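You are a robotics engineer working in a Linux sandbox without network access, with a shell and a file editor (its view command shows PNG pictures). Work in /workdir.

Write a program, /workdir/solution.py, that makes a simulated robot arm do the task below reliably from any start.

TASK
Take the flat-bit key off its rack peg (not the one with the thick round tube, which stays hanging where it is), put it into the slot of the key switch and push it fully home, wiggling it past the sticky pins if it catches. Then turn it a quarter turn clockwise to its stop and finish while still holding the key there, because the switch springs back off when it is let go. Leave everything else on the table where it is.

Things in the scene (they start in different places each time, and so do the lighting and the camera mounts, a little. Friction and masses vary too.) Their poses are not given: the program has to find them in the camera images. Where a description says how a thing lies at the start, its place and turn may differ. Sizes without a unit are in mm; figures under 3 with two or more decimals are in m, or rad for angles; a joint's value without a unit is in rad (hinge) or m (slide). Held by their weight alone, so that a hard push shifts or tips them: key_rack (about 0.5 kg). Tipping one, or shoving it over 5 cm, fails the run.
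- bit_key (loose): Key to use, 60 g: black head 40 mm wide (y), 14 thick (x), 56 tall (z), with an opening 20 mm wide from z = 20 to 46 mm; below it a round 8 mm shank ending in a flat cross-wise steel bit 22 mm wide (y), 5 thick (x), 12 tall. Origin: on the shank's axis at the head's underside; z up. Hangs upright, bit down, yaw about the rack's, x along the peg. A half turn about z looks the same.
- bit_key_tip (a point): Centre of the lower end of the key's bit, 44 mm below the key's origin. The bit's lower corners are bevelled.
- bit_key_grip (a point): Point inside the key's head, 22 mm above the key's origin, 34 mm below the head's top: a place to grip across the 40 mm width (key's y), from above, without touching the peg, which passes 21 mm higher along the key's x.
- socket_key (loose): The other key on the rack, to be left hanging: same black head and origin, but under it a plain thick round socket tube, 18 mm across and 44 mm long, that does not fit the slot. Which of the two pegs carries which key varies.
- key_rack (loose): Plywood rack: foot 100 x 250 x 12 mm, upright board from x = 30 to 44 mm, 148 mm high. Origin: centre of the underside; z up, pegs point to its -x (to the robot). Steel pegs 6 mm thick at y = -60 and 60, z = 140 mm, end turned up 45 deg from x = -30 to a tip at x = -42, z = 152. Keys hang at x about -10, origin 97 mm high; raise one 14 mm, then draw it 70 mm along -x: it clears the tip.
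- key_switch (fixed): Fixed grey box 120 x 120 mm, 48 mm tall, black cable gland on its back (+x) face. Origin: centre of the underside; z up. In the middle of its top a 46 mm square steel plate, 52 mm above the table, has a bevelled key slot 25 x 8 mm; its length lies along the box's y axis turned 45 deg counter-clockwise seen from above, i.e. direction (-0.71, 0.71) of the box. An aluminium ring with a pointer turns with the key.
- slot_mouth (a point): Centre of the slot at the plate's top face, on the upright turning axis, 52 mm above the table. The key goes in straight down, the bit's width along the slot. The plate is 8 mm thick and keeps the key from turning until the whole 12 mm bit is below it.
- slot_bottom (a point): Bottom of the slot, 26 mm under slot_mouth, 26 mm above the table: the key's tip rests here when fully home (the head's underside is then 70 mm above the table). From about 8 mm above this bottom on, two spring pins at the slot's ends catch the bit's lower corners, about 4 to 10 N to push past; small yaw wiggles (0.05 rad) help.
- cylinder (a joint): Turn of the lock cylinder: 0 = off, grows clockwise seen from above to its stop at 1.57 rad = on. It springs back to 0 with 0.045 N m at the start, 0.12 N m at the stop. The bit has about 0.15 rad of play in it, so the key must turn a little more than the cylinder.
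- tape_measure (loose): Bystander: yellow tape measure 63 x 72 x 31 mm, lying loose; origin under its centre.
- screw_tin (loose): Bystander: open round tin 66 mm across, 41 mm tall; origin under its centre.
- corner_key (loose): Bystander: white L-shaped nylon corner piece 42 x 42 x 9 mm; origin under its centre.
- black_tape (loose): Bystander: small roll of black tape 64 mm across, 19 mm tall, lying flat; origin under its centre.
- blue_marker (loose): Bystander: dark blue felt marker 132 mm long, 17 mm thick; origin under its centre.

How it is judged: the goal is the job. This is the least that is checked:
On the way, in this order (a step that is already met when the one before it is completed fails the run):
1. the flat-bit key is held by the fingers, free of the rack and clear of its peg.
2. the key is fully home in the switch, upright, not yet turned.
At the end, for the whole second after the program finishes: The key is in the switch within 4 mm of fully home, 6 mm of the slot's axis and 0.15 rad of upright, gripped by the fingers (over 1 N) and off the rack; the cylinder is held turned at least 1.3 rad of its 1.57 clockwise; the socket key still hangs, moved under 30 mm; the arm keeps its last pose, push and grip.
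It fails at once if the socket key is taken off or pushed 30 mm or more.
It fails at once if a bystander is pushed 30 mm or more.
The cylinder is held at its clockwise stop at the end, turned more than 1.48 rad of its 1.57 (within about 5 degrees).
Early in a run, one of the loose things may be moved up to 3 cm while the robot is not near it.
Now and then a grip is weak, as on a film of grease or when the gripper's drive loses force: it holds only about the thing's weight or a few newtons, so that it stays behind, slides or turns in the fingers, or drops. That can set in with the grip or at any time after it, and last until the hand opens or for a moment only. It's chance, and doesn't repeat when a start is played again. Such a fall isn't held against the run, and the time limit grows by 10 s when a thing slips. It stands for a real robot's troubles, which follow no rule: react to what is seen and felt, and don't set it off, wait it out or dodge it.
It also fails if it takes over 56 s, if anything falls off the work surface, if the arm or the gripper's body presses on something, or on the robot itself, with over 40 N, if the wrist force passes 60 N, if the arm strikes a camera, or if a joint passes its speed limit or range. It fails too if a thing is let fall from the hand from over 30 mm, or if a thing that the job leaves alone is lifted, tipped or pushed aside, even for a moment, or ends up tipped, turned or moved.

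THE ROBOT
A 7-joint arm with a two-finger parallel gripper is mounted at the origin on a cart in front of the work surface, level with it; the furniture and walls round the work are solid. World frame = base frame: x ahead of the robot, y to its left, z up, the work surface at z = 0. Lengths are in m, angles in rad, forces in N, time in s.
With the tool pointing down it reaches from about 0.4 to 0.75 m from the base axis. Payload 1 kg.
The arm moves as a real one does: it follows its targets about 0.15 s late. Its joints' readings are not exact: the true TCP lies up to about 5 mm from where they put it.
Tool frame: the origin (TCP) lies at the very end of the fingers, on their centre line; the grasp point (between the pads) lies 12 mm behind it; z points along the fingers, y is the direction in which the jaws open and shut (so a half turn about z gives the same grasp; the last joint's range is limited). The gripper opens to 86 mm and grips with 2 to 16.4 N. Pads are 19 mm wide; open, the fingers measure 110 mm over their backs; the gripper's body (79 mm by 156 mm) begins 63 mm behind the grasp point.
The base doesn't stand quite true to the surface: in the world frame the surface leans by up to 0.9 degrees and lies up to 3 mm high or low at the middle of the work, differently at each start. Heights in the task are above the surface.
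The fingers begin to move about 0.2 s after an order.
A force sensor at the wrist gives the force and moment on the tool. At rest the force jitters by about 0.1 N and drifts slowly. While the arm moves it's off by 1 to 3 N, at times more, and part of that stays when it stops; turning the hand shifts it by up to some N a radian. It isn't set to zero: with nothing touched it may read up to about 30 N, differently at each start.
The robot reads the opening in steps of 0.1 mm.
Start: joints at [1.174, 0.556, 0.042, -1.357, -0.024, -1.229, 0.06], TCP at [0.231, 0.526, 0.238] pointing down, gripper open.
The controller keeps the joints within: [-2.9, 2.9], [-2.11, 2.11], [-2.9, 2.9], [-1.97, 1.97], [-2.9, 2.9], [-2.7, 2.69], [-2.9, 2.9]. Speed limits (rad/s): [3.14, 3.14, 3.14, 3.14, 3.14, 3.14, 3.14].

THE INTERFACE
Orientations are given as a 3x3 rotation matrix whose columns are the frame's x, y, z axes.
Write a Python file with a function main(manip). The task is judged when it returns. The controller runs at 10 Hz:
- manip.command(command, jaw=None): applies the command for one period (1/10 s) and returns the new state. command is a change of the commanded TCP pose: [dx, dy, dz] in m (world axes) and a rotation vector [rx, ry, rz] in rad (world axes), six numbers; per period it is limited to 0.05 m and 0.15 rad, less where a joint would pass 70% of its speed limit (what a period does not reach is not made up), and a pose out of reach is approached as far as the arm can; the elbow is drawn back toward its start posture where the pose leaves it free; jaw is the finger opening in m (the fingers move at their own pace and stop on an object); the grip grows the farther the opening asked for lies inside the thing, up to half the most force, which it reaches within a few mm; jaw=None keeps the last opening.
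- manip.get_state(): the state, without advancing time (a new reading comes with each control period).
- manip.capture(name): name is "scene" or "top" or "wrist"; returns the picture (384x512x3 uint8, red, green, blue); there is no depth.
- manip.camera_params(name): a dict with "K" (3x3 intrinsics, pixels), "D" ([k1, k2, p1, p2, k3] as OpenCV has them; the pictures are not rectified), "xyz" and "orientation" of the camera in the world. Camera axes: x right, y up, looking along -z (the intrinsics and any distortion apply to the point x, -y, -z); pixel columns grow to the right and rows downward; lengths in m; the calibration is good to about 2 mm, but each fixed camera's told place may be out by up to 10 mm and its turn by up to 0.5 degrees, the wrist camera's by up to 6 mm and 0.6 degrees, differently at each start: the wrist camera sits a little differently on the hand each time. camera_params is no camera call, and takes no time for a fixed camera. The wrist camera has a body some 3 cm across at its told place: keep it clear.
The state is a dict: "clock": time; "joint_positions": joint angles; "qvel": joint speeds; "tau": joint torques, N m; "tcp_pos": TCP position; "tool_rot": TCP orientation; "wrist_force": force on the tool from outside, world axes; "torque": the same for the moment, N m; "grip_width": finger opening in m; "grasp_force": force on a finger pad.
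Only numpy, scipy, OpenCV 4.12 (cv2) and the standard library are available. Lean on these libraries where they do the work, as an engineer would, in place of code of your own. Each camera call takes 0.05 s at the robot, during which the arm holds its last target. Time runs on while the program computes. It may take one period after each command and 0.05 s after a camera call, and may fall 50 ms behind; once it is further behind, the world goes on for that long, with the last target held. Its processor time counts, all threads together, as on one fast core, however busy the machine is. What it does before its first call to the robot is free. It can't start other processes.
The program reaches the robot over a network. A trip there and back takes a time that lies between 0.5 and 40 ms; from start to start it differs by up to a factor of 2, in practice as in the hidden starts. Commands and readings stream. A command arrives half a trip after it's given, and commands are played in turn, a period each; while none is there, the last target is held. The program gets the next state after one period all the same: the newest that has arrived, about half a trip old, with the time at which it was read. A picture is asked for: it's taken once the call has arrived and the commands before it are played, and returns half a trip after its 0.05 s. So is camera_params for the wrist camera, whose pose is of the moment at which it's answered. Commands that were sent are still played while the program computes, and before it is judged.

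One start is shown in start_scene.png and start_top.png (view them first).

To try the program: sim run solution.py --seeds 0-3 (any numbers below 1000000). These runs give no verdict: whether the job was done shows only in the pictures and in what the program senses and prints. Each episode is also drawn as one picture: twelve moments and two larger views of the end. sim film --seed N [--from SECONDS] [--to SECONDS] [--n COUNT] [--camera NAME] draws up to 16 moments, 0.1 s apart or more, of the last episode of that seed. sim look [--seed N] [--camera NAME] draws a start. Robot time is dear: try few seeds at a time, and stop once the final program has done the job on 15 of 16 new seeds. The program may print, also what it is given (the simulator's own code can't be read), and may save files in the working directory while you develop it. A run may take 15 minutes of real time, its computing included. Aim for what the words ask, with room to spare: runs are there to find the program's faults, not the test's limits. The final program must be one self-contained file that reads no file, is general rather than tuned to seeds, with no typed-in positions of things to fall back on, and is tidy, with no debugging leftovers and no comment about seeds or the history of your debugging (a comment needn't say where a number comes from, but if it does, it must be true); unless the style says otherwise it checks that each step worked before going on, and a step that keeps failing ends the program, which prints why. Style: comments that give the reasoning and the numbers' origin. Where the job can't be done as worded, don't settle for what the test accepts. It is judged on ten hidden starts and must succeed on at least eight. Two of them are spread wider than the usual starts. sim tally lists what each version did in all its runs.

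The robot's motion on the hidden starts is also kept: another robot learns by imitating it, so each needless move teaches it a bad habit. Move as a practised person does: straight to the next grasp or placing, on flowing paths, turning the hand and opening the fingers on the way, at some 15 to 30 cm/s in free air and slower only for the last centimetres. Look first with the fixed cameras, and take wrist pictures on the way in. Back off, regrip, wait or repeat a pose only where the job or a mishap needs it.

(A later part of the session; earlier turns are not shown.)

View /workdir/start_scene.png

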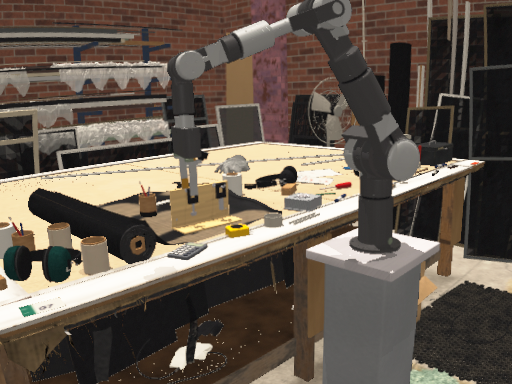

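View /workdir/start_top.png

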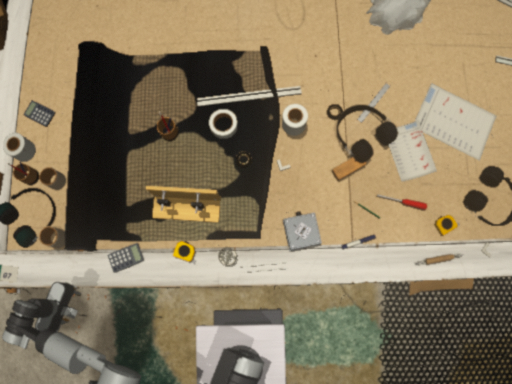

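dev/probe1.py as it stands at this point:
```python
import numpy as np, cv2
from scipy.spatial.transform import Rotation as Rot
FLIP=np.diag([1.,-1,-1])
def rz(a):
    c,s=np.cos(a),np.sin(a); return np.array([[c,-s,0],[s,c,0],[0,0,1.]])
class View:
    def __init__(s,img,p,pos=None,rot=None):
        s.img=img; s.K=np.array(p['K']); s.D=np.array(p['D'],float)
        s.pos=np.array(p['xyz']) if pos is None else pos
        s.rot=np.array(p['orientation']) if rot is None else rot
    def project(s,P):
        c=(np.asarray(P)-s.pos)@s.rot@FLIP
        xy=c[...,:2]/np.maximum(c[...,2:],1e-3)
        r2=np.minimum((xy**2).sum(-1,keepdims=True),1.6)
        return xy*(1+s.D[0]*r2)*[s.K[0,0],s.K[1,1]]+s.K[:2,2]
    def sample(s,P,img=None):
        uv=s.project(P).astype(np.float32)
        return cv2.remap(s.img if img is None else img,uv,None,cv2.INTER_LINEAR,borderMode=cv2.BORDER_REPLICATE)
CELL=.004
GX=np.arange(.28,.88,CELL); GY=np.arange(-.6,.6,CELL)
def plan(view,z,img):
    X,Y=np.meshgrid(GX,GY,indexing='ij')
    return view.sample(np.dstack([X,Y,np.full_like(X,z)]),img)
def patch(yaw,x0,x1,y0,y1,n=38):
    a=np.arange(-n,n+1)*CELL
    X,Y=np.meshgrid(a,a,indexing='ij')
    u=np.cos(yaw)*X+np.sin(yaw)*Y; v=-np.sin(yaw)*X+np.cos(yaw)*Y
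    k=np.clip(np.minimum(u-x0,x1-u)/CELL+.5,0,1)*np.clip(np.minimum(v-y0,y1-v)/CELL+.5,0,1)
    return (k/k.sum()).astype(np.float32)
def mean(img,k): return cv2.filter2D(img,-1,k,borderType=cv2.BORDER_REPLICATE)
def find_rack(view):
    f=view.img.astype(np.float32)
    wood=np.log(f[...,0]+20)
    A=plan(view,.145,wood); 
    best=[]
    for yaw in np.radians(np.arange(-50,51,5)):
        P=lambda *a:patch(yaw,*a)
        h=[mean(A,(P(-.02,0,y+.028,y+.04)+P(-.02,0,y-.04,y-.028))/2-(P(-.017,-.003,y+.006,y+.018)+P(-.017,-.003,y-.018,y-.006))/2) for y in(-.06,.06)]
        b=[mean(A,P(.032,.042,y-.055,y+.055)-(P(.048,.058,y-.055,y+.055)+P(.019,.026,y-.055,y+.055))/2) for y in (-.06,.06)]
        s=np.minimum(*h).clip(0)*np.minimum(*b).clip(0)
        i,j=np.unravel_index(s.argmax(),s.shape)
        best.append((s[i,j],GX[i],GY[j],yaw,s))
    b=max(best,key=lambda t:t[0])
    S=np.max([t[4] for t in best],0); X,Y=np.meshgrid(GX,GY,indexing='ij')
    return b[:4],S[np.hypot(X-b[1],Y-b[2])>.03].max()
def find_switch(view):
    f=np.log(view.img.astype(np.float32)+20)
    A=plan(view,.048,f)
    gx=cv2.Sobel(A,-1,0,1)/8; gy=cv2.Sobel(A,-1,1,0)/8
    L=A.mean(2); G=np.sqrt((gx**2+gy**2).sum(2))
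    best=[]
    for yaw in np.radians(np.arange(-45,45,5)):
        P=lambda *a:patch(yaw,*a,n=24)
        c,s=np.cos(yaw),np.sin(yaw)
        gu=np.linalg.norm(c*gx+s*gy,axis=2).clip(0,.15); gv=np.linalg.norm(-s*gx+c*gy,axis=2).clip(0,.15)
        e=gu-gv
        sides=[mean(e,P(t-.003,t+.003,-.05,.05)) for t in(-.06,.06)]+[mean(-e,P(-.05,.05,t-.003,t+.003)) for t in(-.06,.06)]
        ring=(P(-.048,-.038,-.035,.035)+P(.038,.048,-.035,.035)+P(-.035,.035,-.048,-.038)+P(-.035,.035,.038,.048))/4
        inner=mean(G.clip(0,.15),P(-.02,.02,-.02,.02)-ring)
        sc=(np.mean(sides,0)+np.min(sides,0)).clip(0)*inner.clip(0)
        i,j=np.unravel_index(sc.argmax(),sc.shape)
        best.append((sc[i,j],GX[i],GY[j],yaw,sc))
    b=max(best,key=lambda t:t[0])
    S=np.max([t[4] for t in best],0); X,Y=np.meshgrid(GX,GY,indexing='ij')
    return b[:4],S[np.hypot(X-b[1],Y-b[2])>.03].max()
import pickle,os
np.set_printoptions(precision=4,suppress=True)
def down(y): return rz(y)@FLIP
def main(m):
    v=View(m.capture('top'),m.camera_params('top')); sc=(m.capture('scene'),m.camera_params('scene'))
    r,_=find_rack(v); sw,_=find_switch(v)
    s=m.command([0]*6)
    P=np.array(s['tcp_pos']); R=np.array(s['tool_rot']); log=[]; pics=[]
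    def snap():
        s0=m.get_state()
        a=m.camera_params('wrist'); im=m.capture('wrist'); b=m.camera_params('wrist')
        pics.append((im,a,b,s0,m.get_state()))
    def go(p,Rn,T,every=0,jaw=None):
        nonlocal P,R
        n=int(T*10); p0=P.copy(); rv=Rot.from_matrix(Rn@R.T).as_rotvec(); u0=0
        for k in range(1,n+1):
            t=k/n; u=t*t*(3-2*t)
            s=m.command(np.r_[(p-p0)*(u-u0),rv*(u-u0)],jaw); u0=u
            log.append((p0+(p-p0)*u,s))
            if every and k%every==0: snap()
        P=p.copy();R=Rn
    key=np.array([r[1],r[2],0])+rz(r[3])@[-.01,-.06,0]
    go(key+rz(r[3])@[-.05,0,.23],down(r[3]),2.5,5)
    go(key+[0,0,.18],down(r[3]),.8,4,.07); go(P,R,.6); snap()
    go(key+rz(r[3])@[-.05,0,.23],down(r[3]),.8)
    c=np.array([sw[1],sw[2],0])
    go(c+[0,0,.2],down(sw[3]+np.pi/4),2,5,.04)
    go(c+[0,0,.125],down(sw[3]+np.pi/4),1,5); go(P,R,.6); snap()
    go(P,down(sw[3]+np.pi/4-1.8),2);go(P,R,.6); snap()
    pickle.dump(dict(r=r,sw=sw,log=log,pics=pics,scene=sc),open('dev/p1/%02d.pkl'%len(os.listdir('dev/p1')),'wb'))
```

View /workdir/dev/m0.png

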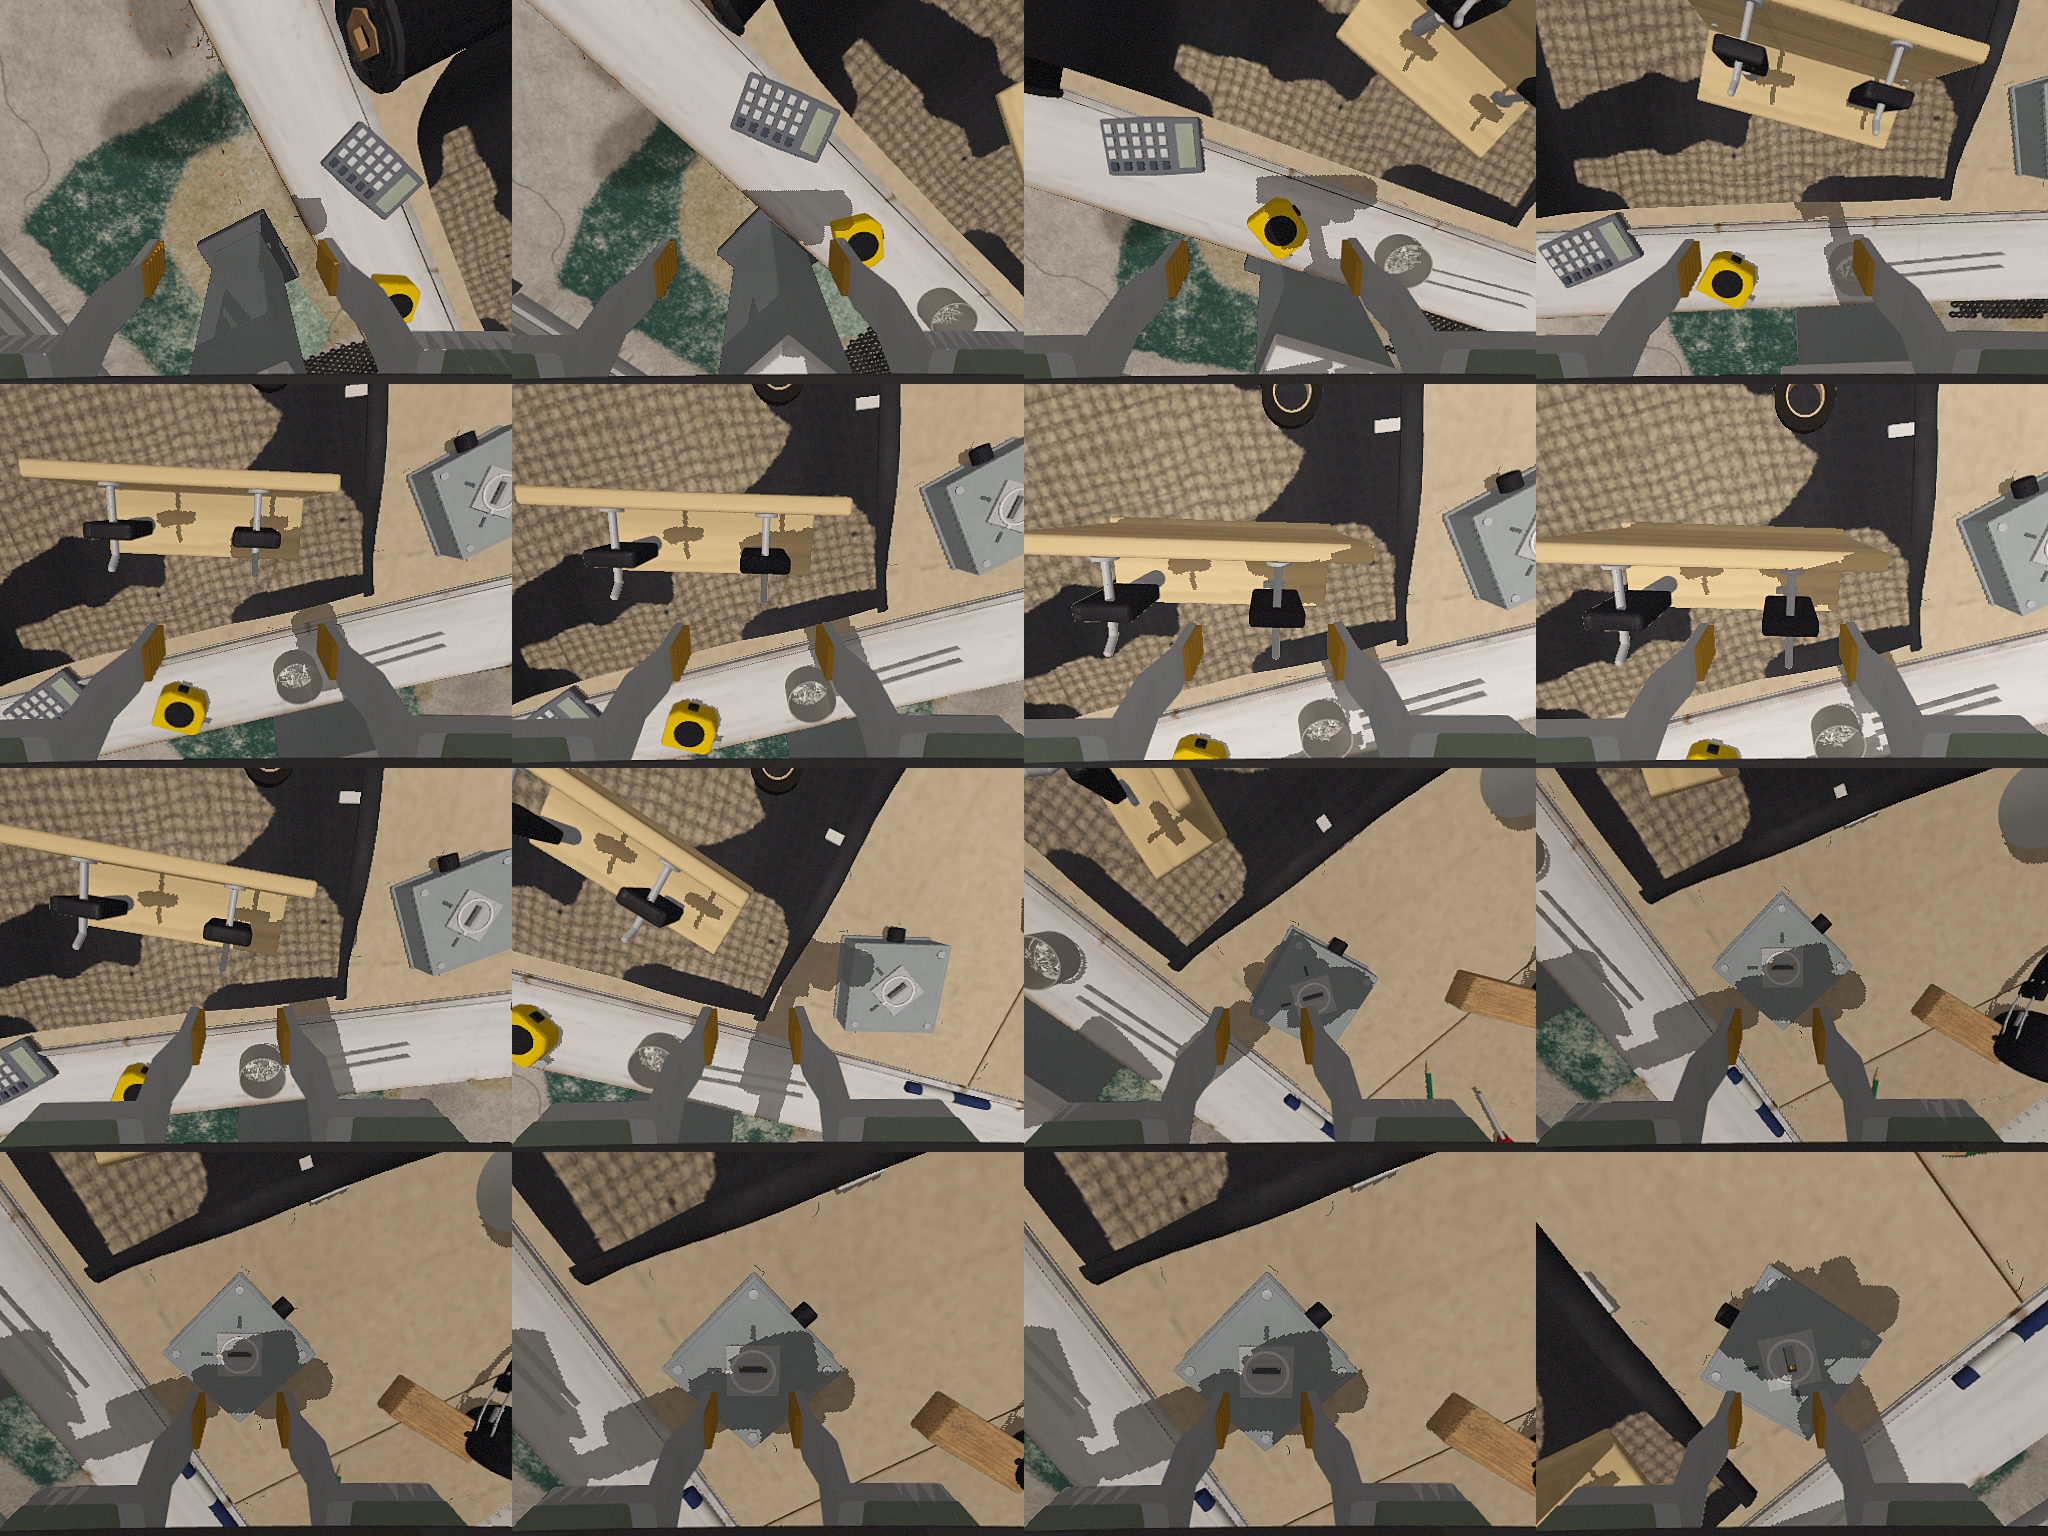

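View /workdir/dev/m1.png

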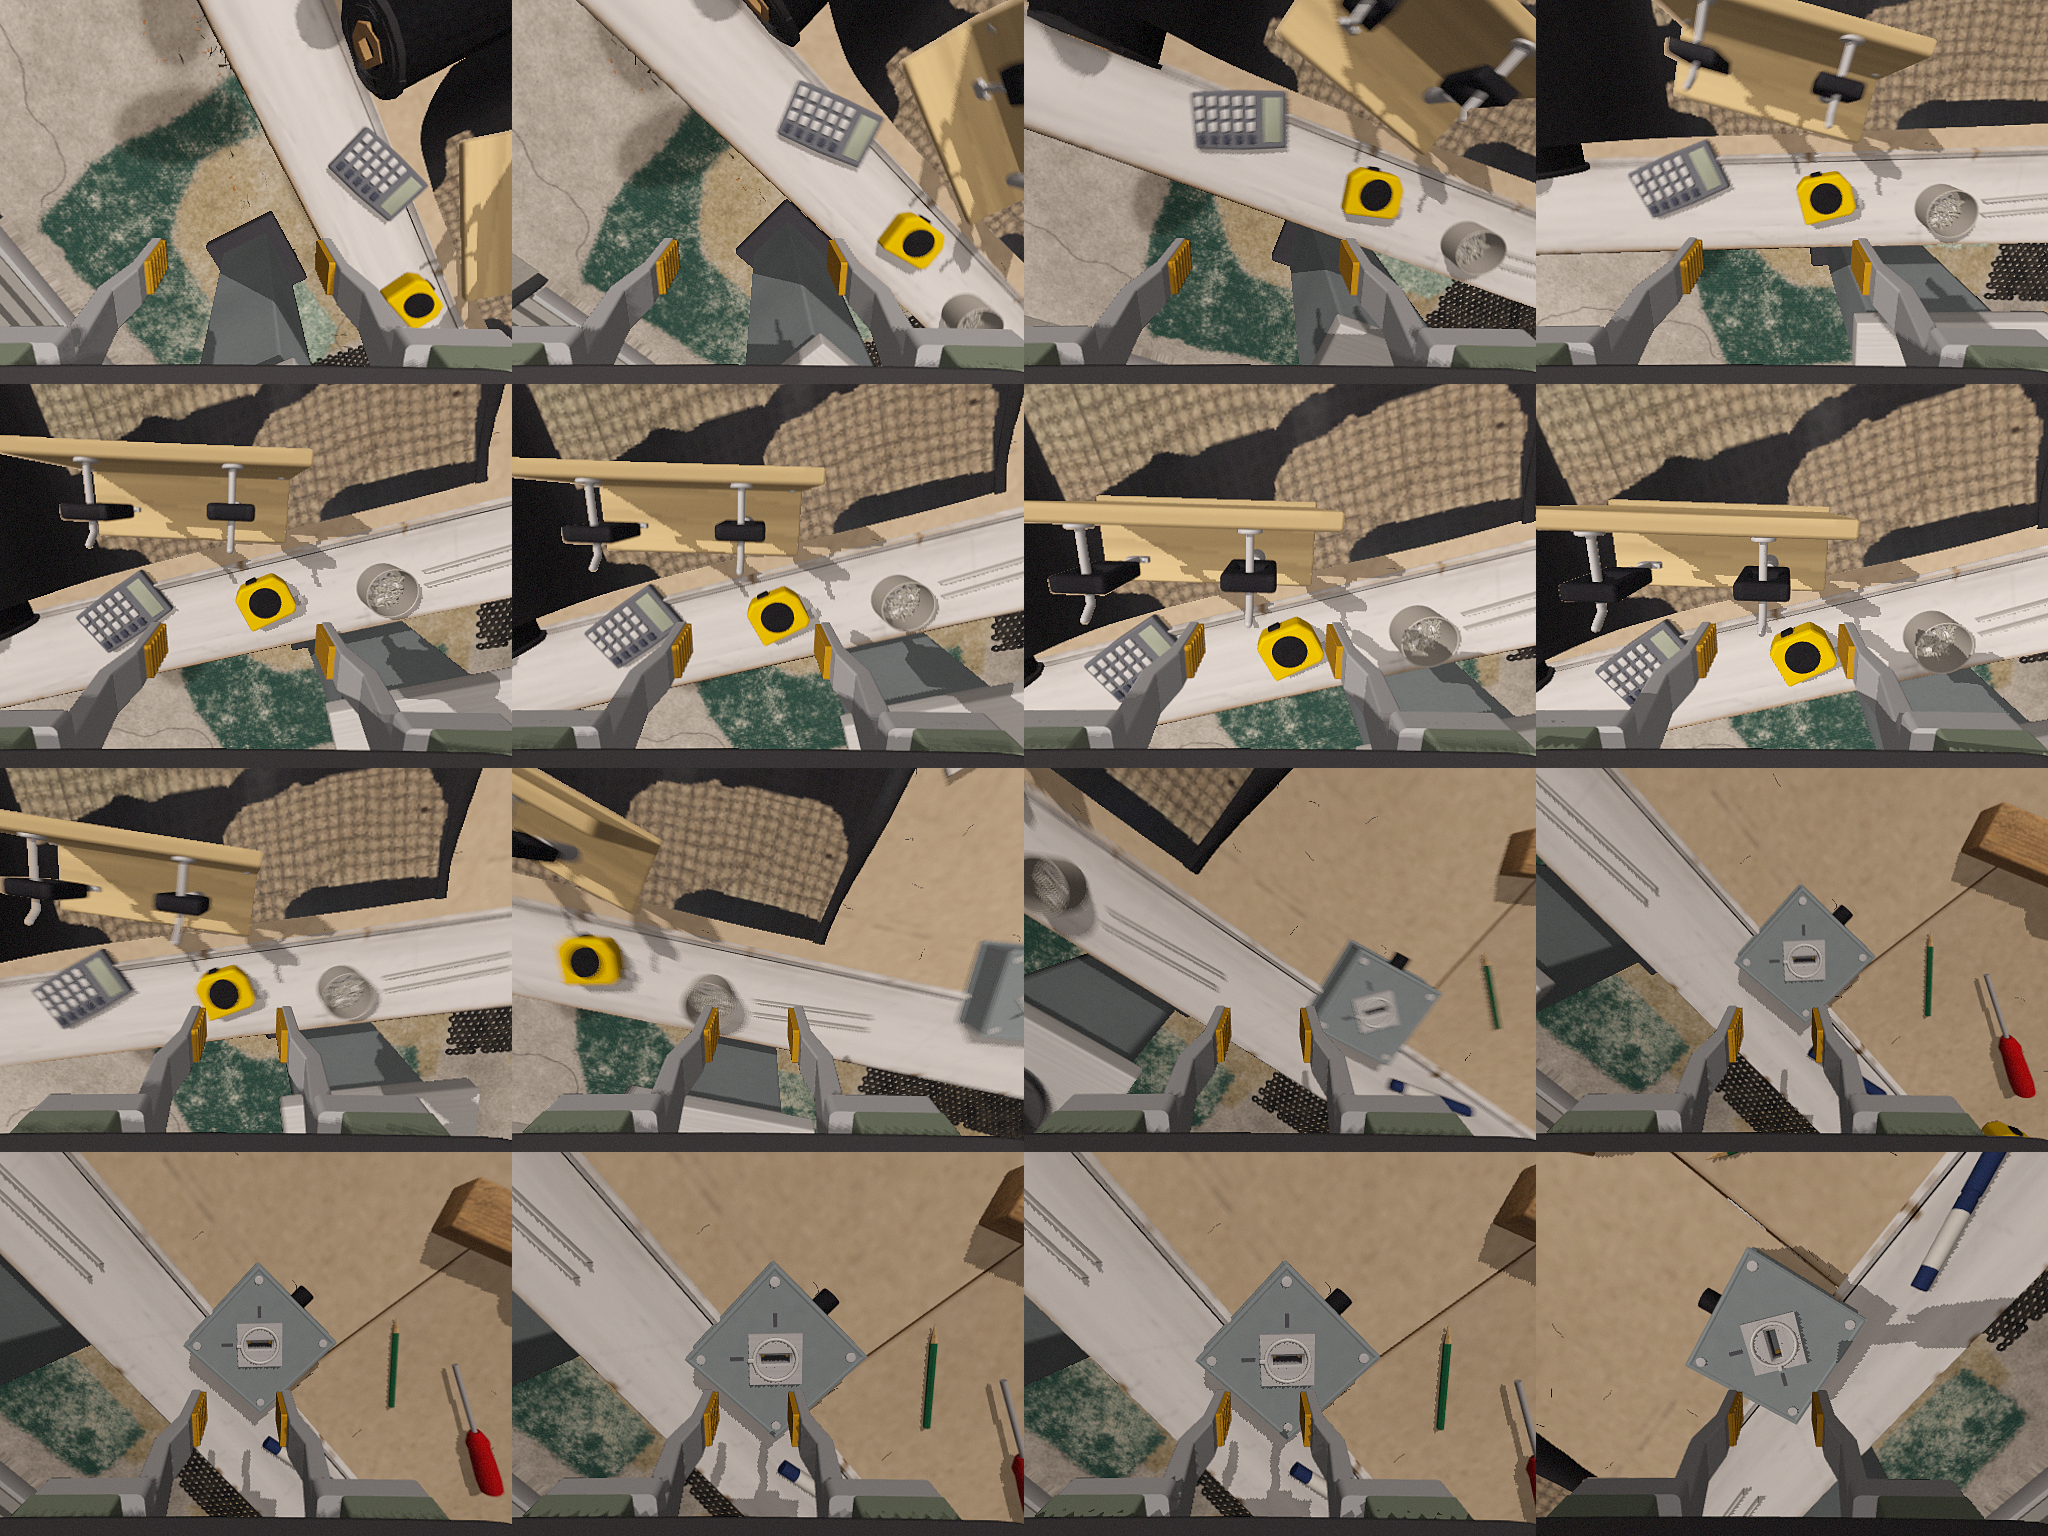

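```bash
cd /workdir; python3 -c "
import cv2,numpy as np,pickle
a=pickle.load(open('dev/p1/00.pkl','rb'))['pics'];b=pickle.load(open('dev/p1/01.pkl','rb'))['pics']
def z(im,x,y,w,h,f): return cv2.resize(im[y:y+h,x:x+w,::-1],None,fx=f,fy=f,interpolation=cv2.INTER_CUBIC)
cv2.imwrite('dev/m.png',np.hstack([z(a[14][0],143,110,200,200,4),z(b[14][0],163,100,200,200,4)]))
cv2.imwrite('dev/m2.png',np.vstack([z(a[7][0],0,110,380,190,4),z(b[7][0],0,90,380,190,4)]))
"
```

View /workdir/dev/m.png

View /workdir/dev/m2.png

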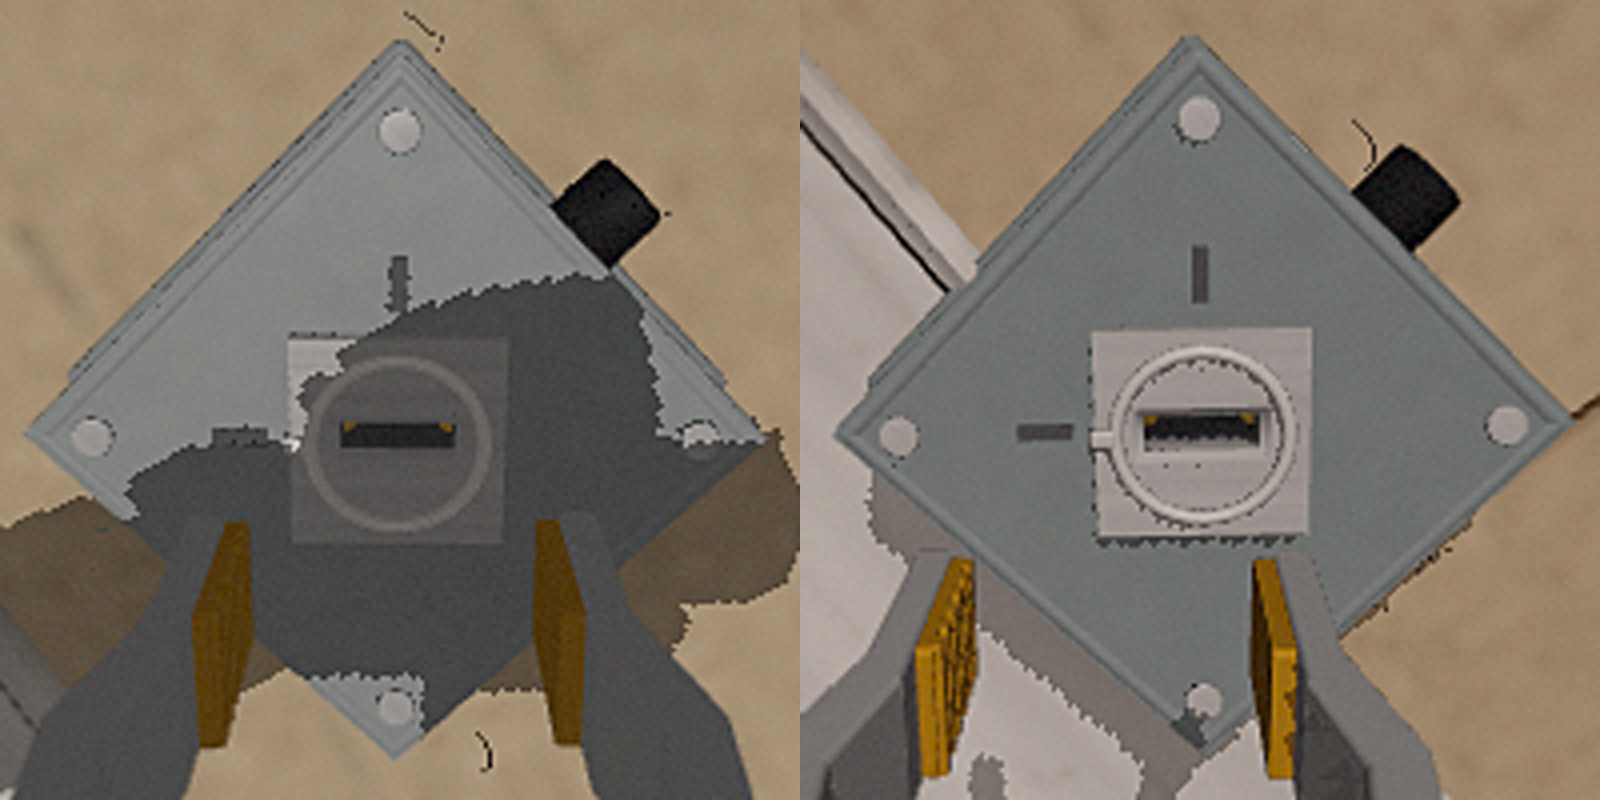

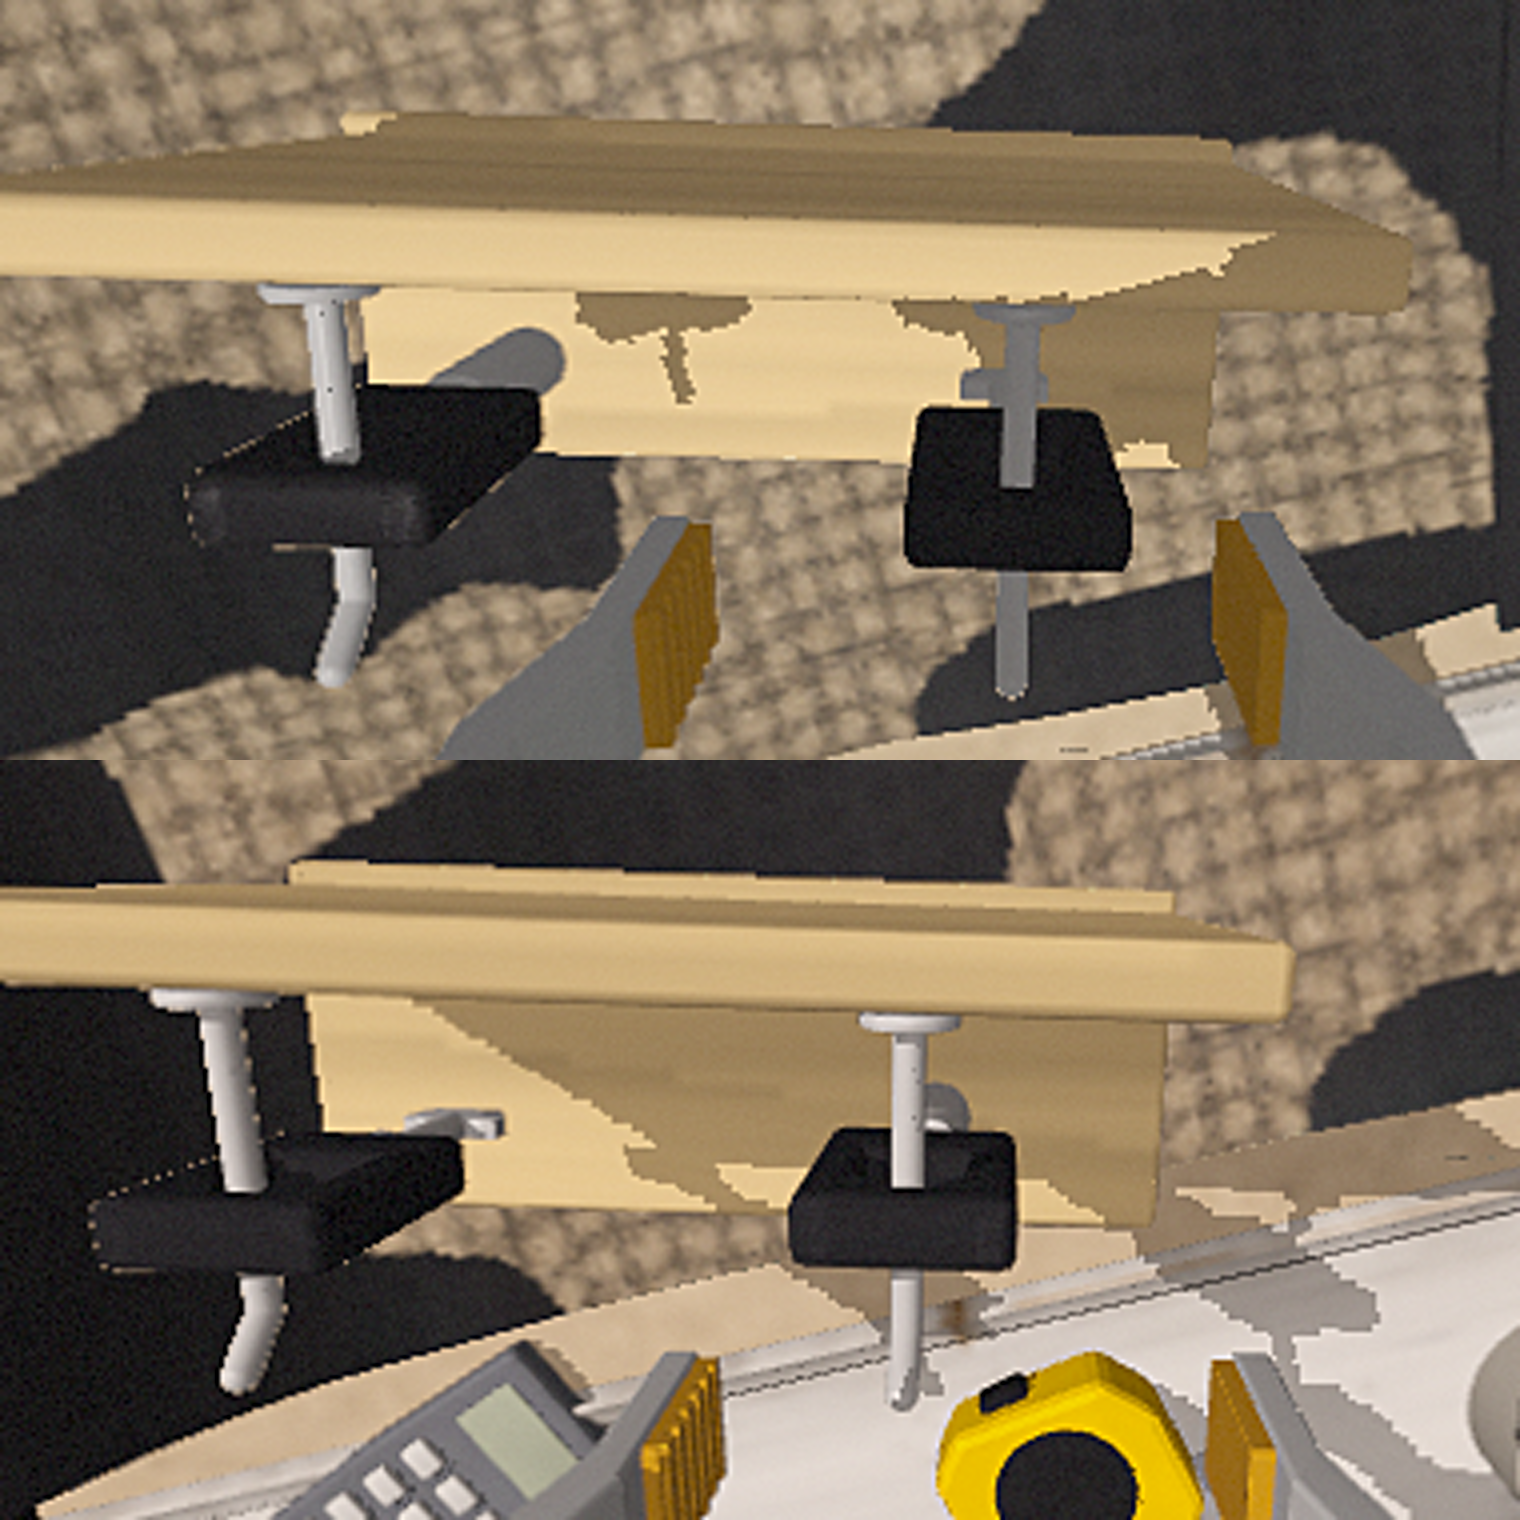

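```bash
cd /workdir; cat > dev/vis.py <<'E'
import cv2
import numpy as np
from scipy.optimize import least_squares
from scipy.spatial.transform import Rotation

MM = 1e-3
UP = np.array([0.0, 0.0, 1.0])
FLIP = np.diag([1.0, -1.0, -1.0])  # half a turn about x


def frame(pos=(0, 0, 0), rotvec=(0, 0, 0)):
    """A 4x4 pose."""
    T = np.eye(4)
    T[:3, :3] = cv2.Rodrigues(np.asarray(rotvec, float))[0]
    T[:3, 3] = pos
    return T


def apply(T, points):
    return np.asarray(points) @ T[:3, :3].T + T[:3, 3]


def unit(v):
    return v / np.maximum(np.linalg.norm(v, axis=-1, keepdims=True), 1e-12)


class View:
    """A picture together with the pose (OpenCV axes) and lens of its camera."""

    def __init__(self, image, lens, pose):
        self.image, self.lens, self.pose = image, lens, pose
        self.eye = pose[:3, 3]
        self.smooth = cv2.GaussianBlur(image.astype(np.float32), (0, 0), 0.7)

    def project(self, points):
        K, k1 = self.lens["K"], self.lens["D"][0]
        c = (points - self.eye) @ self.pose[:3, :3]
        xy = c[..., :2] / np.maximum(c[..., 2:], 1e-3)
        r2 = np.minimum(xy[..., :1] ** 2 + xy[..., 1:] ** 2, 1.5)
        return xy * (1 + k1 * r2) * K[0, 0] + K[:2, 2]

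    def sample(self, pixels):
        return cv2.remap(self.smooth, pixels.astype(np.float32), None, cv2.INTER_LINEAR,
                         borderMode=cv2.BORDER_REPLICATE)

    def contains(self, pixels, margin=3):
        h, w = self.image.shape[:2]
        return ((pixels > margin) & (pixels < [w - margin, h - margin])).all(-1)


DARK, BRIGHT, STEEL, ORANGE, ANY, UNSEEN = range(6)
OUTWARD = np.array([[.58, .58, .58], [-.58, -.58, -.58], [1.4, 0, -1.4], [-.5, -.3, .8], [0, 0, 0], [0, 0, 0]], np.float32)


class Part:
    """A box with rounded edges, given in mm in the frame of its body."""

    def __init__(self, look, x, y, z, radius=0.0, turn=(0, 0, 0), body=0, solid=True):
        span = np.array([x, y, z], float) * MM
        self.look, self.body, self.solid, self.radius = look, body, solid, radius * MM
        self.pose = frame(rotvec=turn) @ frame(span.mean(1))
        self.half = (span[:, 1] - span[:, 0]) / 2
        self.core = np.maximum(self.half - self.radius, 1e-5)

    def outline(self, eye, spacing):
        """Points on the silhouette seen from `eye`, and its outward normals (body frame)."""
        eye = (eye - self.pose[:3, 3]) @ self.pose[:3, :3]
        points, normals = [np.empty((0, 3))], [np.empty((0, 3))]
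        for a in range(3):
            b, c = (a + 1) % 3, (a + 2) % 3
            count = int(2 * self.core[a] / spacing + 0.5)
            for sb, sc in ((1, 1), (1, -1), (-1, 1), (-1, -1)):
                if count == 0 or (sb * eye[b] > self.core[b]) == (sc * eye[c] > self.core[c]):
                    continue
                p, n = np.zeros((count, 3)), np.zeros(3)
                p[:, a] = ((np.arange(count) + 0.5) / count * 2 - 1) * self.core[a]
                p[:, b], p[:, c] = sb * self.core[b], sc * self.core[c]
                n[b], n[c] = eye[c] - p[0, c], p[0, b] - eye[b]
                n *= np.sign(n @ p[0]) / np.hypot(n[b], n[c])
                points.append(p + self.radius * n)
                normals.append(np.tile(n, (count, 1)))
        return apply(self.pose, np.vstack(points)), np.vstack(normals) @ self.pose[:3, :3].T

    def hides(self, body_pose, eye, points):
        """Which of the world points lie behind this part (slab test)."""
        T = body_pose @ self.pose
        e = (eye - T[:3, 3]) @ T[:3, :3]
        d = (points - eye) @ T[:3, :3] + 1e-12
        t0, t1 = (-self.half - e) / d, (self.half - e) / d
        near, far = np.minimum(t0, t1).max(1), np.maximum(t0, t1).min(1)
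        return (near < far) & (far > 0) & (near < 0.99)


class Outline:
    """The visible silhouette points of a model in one view."""

    def __init__(self, view, parts, poses, spacing, screens=()):
        self.view = view
        rows = []
        for k, part in enumerate(parts):
            if part.look != UNSEEN:
                T = poses[part.body]
                p, n = part.outline((view.eye - T[:3, 3]) @ T[:3, :3], spacing)
                rows.append(np.c_[p, apply(T, p), n @ T[:3, :3].T, np.tile([k, part.body, part.look], (len(p), 1))])
        rows = np.vstack(rows)
        world = rows[:, 3:6]
        keep = view.contains(view.project(world))
        for k, part in enumerate(parts):
            if part.solid:
                keep &= ~part.hides(poses[part.body], view.eye, world) | (rows[:, 9] == k)
        for part, pose in screens:
            keep &= ~part.hides(pose, view.eye, world)
        rows = rows[keep]
        self.local, self.world = rows[:, :3], rows[:, 3:6]
        self.part, self.body, self.look = rows[:, 9:].astype(int).T
        self.pixels = view.project(self.world)
        ray = self.world - view.eye
        along = unit(view.project(self.world + MM * unit(np.cross(ray, rows[:, 6:9]))) - self.pixels)
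        self.normal = along[:, ::-1] * [1, -1]
        self.normal *= np.sign(((view.project(self.world + MM * rows[:, 6:9]) - self.pixels) * self.normal).sum(1))[:, None]

    def moved(self, poses):
        """The points' pixels when the bodies have other poses."""
        T = np.asarray(poses)[self.body]
        return self.view.project(np.einsum("nij,nj->ni", T[:, :3, :3], self.local) + T[:, :3, 3])

    def contrast(self, pixels, gap):
        """How much the picture looks like each point's edge; pixels is (any, points, 2)."""
        inner = self.view.sample(pixels - gap * self.normal)
        outer = self.view.sample(pixels + gap * self.normal)
        step = outer - inner
        signed = np.einsum("knc,nc->kn", step, OUTWARD[self.look])
        size = np.where(self.look == ANY, np.sqrt(np.einsum("knc,knc->kn", step, step)), signed)
        return size, (inner[..., 1] + outer[..., 1]) / 2 + 25

    def score(self, pixels, gap=1.0):
        size, level = self.contrast(pixels, gap)
        return np.clip(size / level, -0.1, 0.4).mean(1) / 0.4

    def match(self, reach):
        """Signed distance (px) from each point to the best edge within reach, and its weight."""
        offsets = np.arange(-reach - 0.5, reach + 0.6, 0.5)
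        size, level = self.contrast(self.pixels + offsets[:, None, None] * self.normal, 0.75)
        size = size / level.mean(0)
        mid = size[1:-1]
        peak = (mid >= size[:-2]) & (mid >= size[2:])
        rank = np.where(peak, np.minimum(mid, 0.4) * np.exp(-0.5 * (offsets[1:-1, None] / reach) ** 2), 0)
        k, i = rank.argmax(0) + 1, np.arange(size.shape[1])
        a, b, c = size[k - 1, i], size[k, i], size[k + 1, i]
        shift = offsets[k] + 0.25 * np.clip((a - c) / np.minimum(a - 2 * b + c, -1e-6), -1, 1)
        return shift, np.clip((rank.max(0) - 0.03) / 0.1, 0, 1)


def fit(view, parts, poses_of, guess, prior, sigma, reaches, spacing, screens=()):
    """Fit a model's parameters to the picture's edges.  Returns them and the share of edges found."""
    q, sigma = np.array(guess, float), np.asarray(sigma, float)
    for reach in reaches:
        edge = Outline(view, parts, poses_of(q), spacing, screens)
        if len(edge.pixels) < 10:
            return q, 0.0
        shift, weight = edge.match(reach)
        J = np.stack([((edge.moved(poses_of(q + 0.01 * s)) - edge.pixels) * edge.normal).sum(1) / 0.01
                      for s in np.diag(sigma)], 1)
        scale = max(0.5, reach / 4)
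        A = np.vstack([J * weight[:, None] / scale, np.eye(len(q))])
        b = np.r_[shift * weight / scale, (prior - q) / sigma]
        step = least_squares(lambda x: A @ x - b, np.zeros(len(q)), lambda x: A.copy(), loss="cauchy", max_nfev=8).x
        q = q + step * sigma
    return q, float(np.mean((weight > 0.3) & (np.abs(J @ step - shift) < 1.0)))


MOUNT_TILT = 0.2726
def pads(width, hx=9.5, z0=-24, z1=0, th=3, ex=0):
    w = width / MM / 2 + ex
    return [Part(ORANGE, (-hx, hx), y, (z0, z1)) for y in ((w, w + th), (-w - th, -w))]
E
cat > dev/draw.py <<'E'
import cv2,numpy as np
def draw(view,edges,box=None,f=3,reach=2):
    im=cv2.resize(view.image[...,::-1],None,fx=f,fy=f,interpolation=cv2.INTER_CUBIC)
    for e in edges:
        if len(e.pixels)==0: continue
        sh,w=e.match(reach)
        for p,n,s,ww in zip(e.pixels,e.normal,sh,w):
            c=(0,255,0) if ww>.3 and abs(s)<1 else (0,0,255)
            cv2.circle(im,tuple(int(v) for v in ((p+.5)*f-.5)*16),16,c,-1,cv2.LINE_AA,4)
    if box: x,y,w,h=[int(v*f) for v in box]; im=im[y:y+h,x:x+w]
    return im
E
cat > dev/t_pad.py <<'E'
from vis import *; from draw import draw
import pickle,time
np.set_printoptions(precision=2,suppress=True,linewidth=200)
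a=np.arcsin(.2692)
M=frame([0.0713,0.0054,-0.1456]); M[:3,:3]=np.array([[0,np.cos(a),np.sin(a)],[1,0,0],[0,np.sin(a),-np.cos(a)]])@FLIP
D=[pickle.load(open('dev/starts/%02d.pkl'%i,'rb')) for i in range(12)]
V=[View(d['wrist'][0],d['wrist'][1],M) for d in D]
def cal(v,w,*g):
    P=pads(w,*g); e=Outline(v,P,[np.eye(4)],.002)
    d=np.stack(np.meshgrid(np.arange(-18,19,2),np.arange(-18,19,2)),-1).reshape(-1,1,2)
    s=d[e.score(e.pixels+d,1.5).argmax(),0]
    q0=np.r_[M[:3,:3]@np.r_[s,0]*.15/279,0,0,0]
    po=lambda q:[frame(q[:3],q[3:])]
    q,f=fit(v,P,po,q0,np.zeros(6),[.004]*3+[.003]*3,[5,3,2,1.5],.001)
    return q,f,Outline(v,P,po(q),.001)
if __name__=='__main__':
  def cost(g):
    r=[]
    for v,d in zip(V,D):
        q,f,e=cal(v,d['s']['grip_width'],g[0],g[1],0,g[2]); s,w=e.match(1.5); r.append(np.mean(np.where(w>.3,np.minimum(s**2,1),1)))
    return np.mean(r)
  from scipy.optimize import minimize
  o=minimize(cost,[9.5,-24,3],method='Nelder-Mead',options=dict(maxfev=80,initial_simplex=[[9.5,-24,3],[10,-24,3],[9.5,-25,3],[9.5,-24,3.5]])); print(o.x,o.fun); g=o.x
  ims=[];Q=[]
  for v,d in zip(V,D):
    t=time.process_time();q,f,e=cal(v,d['s']['grip_width'],g[0],g[1],0,g[2]);print(q*1e3,f,time.process_time()-t);Q.append(q); ims.append(draw(v,[e],(120,220,240,90)))
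  print(np.mean(Q,0)*1e3,np.std(Q,0)*1e3)
  cv2.imwrite('dev/m.png',np.vstack([np.hstack(ims[i:i+2]) for i in range(0,12,2)]))
E
python3 dev/t_pad.py
```

View /workdir/dev/m.png

```text
[  8.73 -25.55   2.77] 0.07907156888747742
[-2.8   1.64 -4.46  7.63 -0.16 -5.73] 1.0 0.012660494999998662
[-1.86 -4.23 -3.78  2.19 -0.9  -6.09] 0.8369565217391305 0.014573664000000264
[-3.94  0.71 -1.96 -1.99 -0.17  3.2 ] 0.9728260869565217 0.014021914999998941
[ 0.8  -0.01 -5.23  4.49 -0.16 -2.18] 1.0 0.014310865000000561
[ 1.6  -0.16  1.76  4.06 -0.05 -7.59] 0.9728260869565217 0.013017715000000152
[ 4.66  1.26 -0.26  1.8   0.2   2.53] 0.9728260869565217 0.011453266000000184
[ 0.27  1.59 -7.18  6.87 -0.15 -3.62] 0.9891304347826086 0.011845795999999353
[ 0.26 -1.82 -4.14 -0.88 -1.64 -7.42] 1.0 0.012286754999999872
[-0.97 -2.2  -4.08 -2.89 -0.56  3.28] 0.9891304347826086 0.011463145999998758
[ 0.55  2.24 -4.47  0.28  0.72 -2.  ] 0.8641304347826086 0.012134445999999244
[-3.05 -3.99  0.07  5.33  0.31 -3.82] 1.0 0.011570266999999745
[-4.23  1.6  -0.77 -6.97  0.04 -1.56] 0.9782608695652174 0.011379164999999247
[-0.73 -0.28 -2.87  1.66 -0.21 -2.58] [2.48 2.16 2.51 4.16 0.58 3.75]
```

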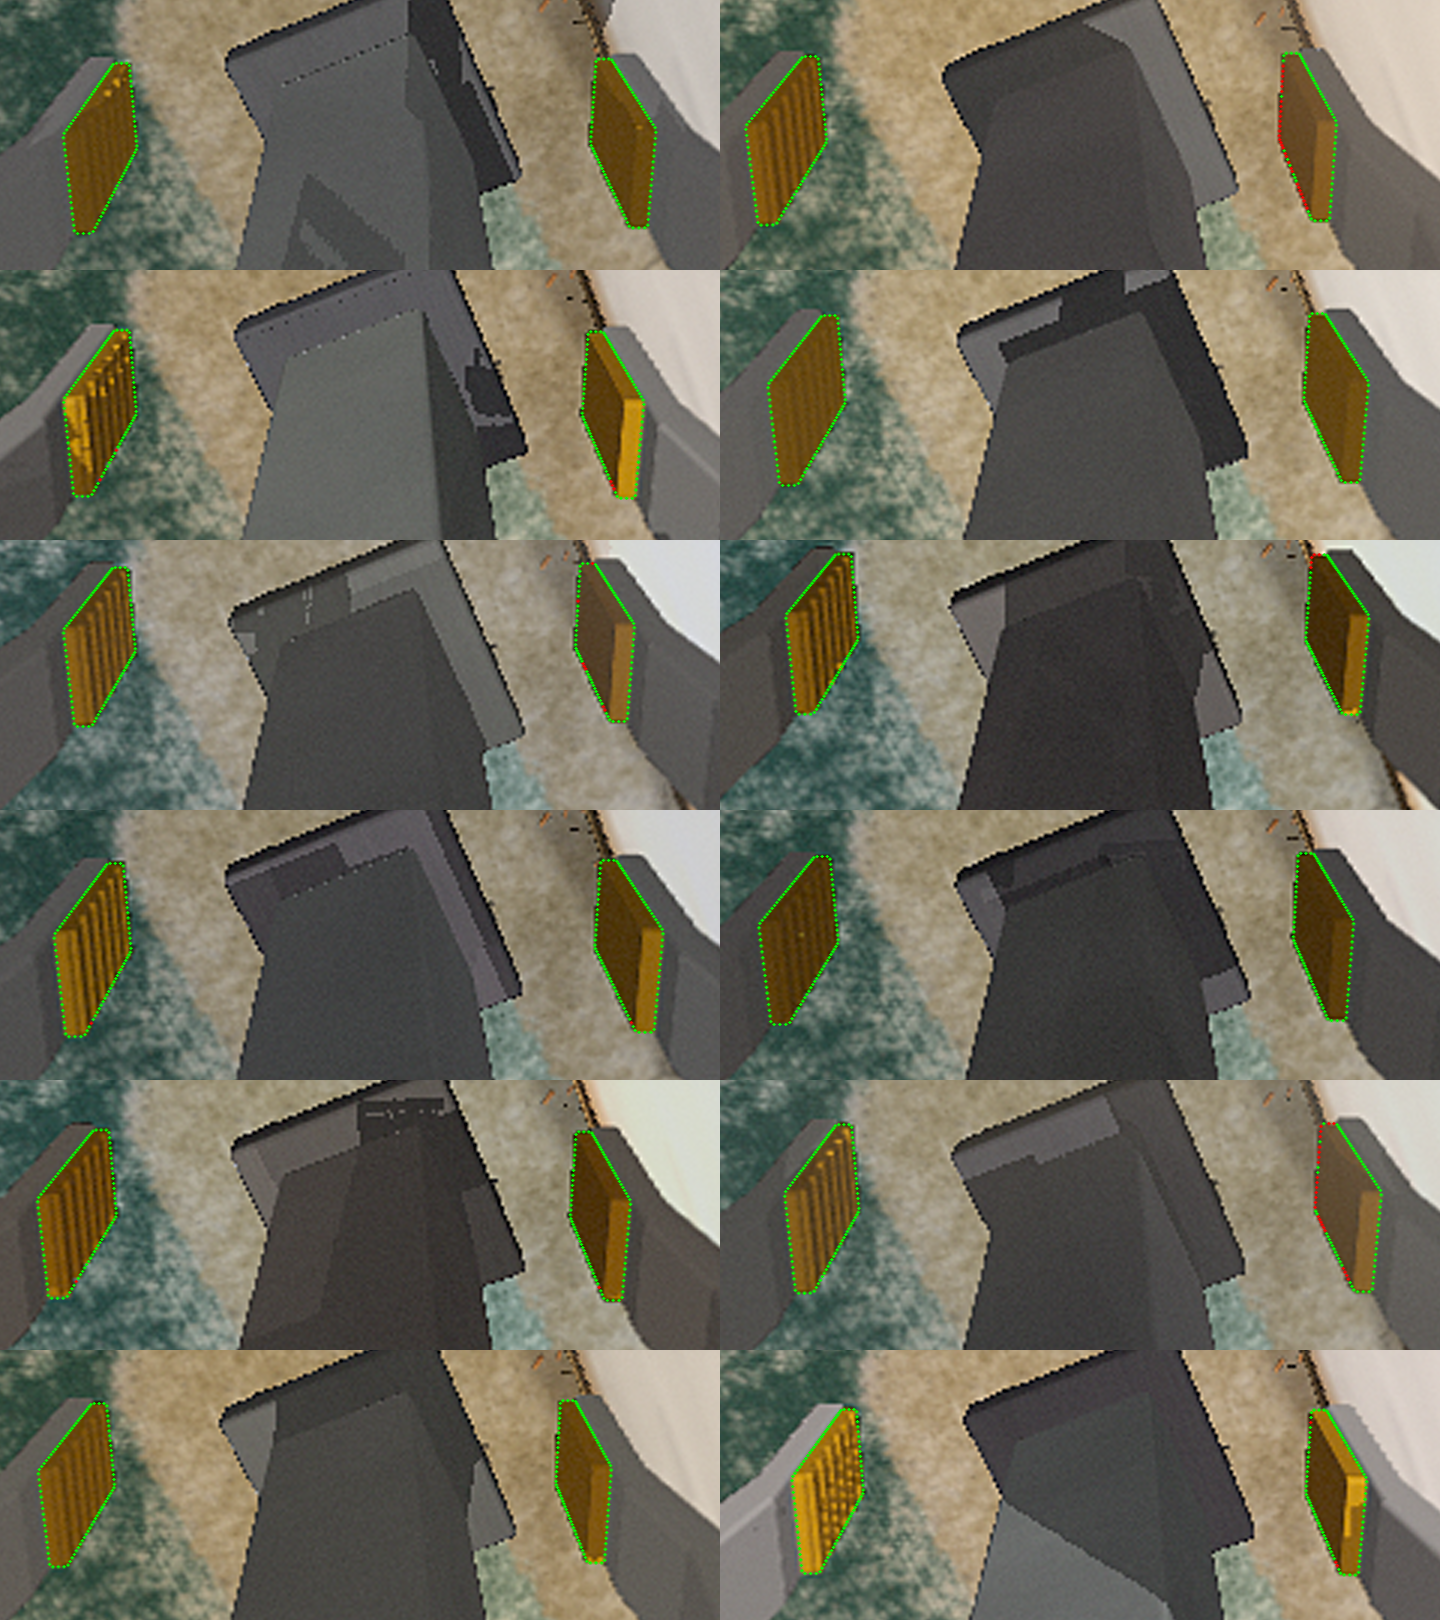

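```bash
cd /workdir; sed -i 's/\[-.5, -.3, .8\]/[-.1, -.1, 1.4]/' dev/vis.py; python3 dev/t_pad.py | tail -14; cat > dev/t2.py <<'E'
from t_pad import *
for k in (0,1):
  d=pickle.load(open('dev/p1/%02d.pkl'%k,'rb'))
  for i in (0,3,7,10,14):
    p=d['pics'][i]; v=View(p[0],p[1],M)
    q,f,e=cal(v,p[4]['grip_width'],9,-25.5,0,3); print(k,p[4]['grip_width'],q*1e3,f)
E
python3 dev/t2.py
```

```text
[  8.81 -25.68   3.03] 0.04331445934915338
[-3.2   1.6  -3.73 10.98 -0.02 -3.43] 1.0 0.010174275999998983
[-2.34 -4.29 -2.92  4.75 -0.61 -2.32] 1.0 0.011967745000001528
[-4.28  0.65 -1.06 -1.98 -0.23  3.88] 0.9893617021276596 0.013465924000000129
[ 0.38 -0.06 -4.48  6.89 -0.27 -1.12] 0.9946808510638298 0.011990275000000494
[ 1.17 -0.19  2.72  5.25 -0.14 -6.23] 0.9946808510638298 0.013611194999999299
[4.3  1.26 0.71 0.48 0.54 3.66] 1.0 0.011820845000000801
[-0.1   1.59 -6.28  5.57 -0.11 -2.82] 1.0 0.012207785999999388
[-0.16 -1.88 -3.3   0.57 -0.93 -5.75] 1.0 0.011272245999998987
[-1.35 -2.25 -3.16 -3.18  0.05  4.08] 0.9946808510638298 0.014351545000000243
[ 0.16  2.21 -3.55  0.57  2.12 -0.15] 0.9946808510638298 0.014364954999999568
[-3.48 -4.05  0.98  7.08  0.11 -2.36] 1.0 0.013972025000001054
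[-4.61  1.59  0.13 -5.35 -0.14  0.57] 1.0 0.014800023999999468
[-1.13 -0.32 -2.    2.64  0.03 -1.  ] [2.49 2.17 2.54 4.65 0.72 3.38]
0 0.08552699999999999 [-3.21  1.6  -3.89 11.52 -0.67 -3.27] 0.9893617021276596
0 0.08552699999999999 [-3.22  1.59 -3.86 13.63 -0.78 -1.88] 1.0
0 0.070047 [-3.36  1.6  -3.69 11.47 -1.05 -1.35] 1.0
0 0.03999 [-3.61  1.61 -3.13  9.13 -0.41 -1.36] 1.0
0 0.03999 [-3.63  1.61 -3.09  9.01 -0.42 -1.44] 1.0
1 0.08552699999999999 [-4.67  1.58 -0.02 -5.41 -0.85 -0.  ] 1.0
1 0.08552699999999999 [-4.66  1.54  0.02 -6.32 -1.46  0.5 ] 1.0
1 0.070047 [-4.79  1.52  0.25 -5.34 -0.78  1.46] 1.0
1 0.03999 [-4.95  1.56  0.61 -7.75 -1.23  0.33] 1.0
1 0.03999 [-4.98  1.56  0.62 -6.82 -0.97  0.71] 1.0
```

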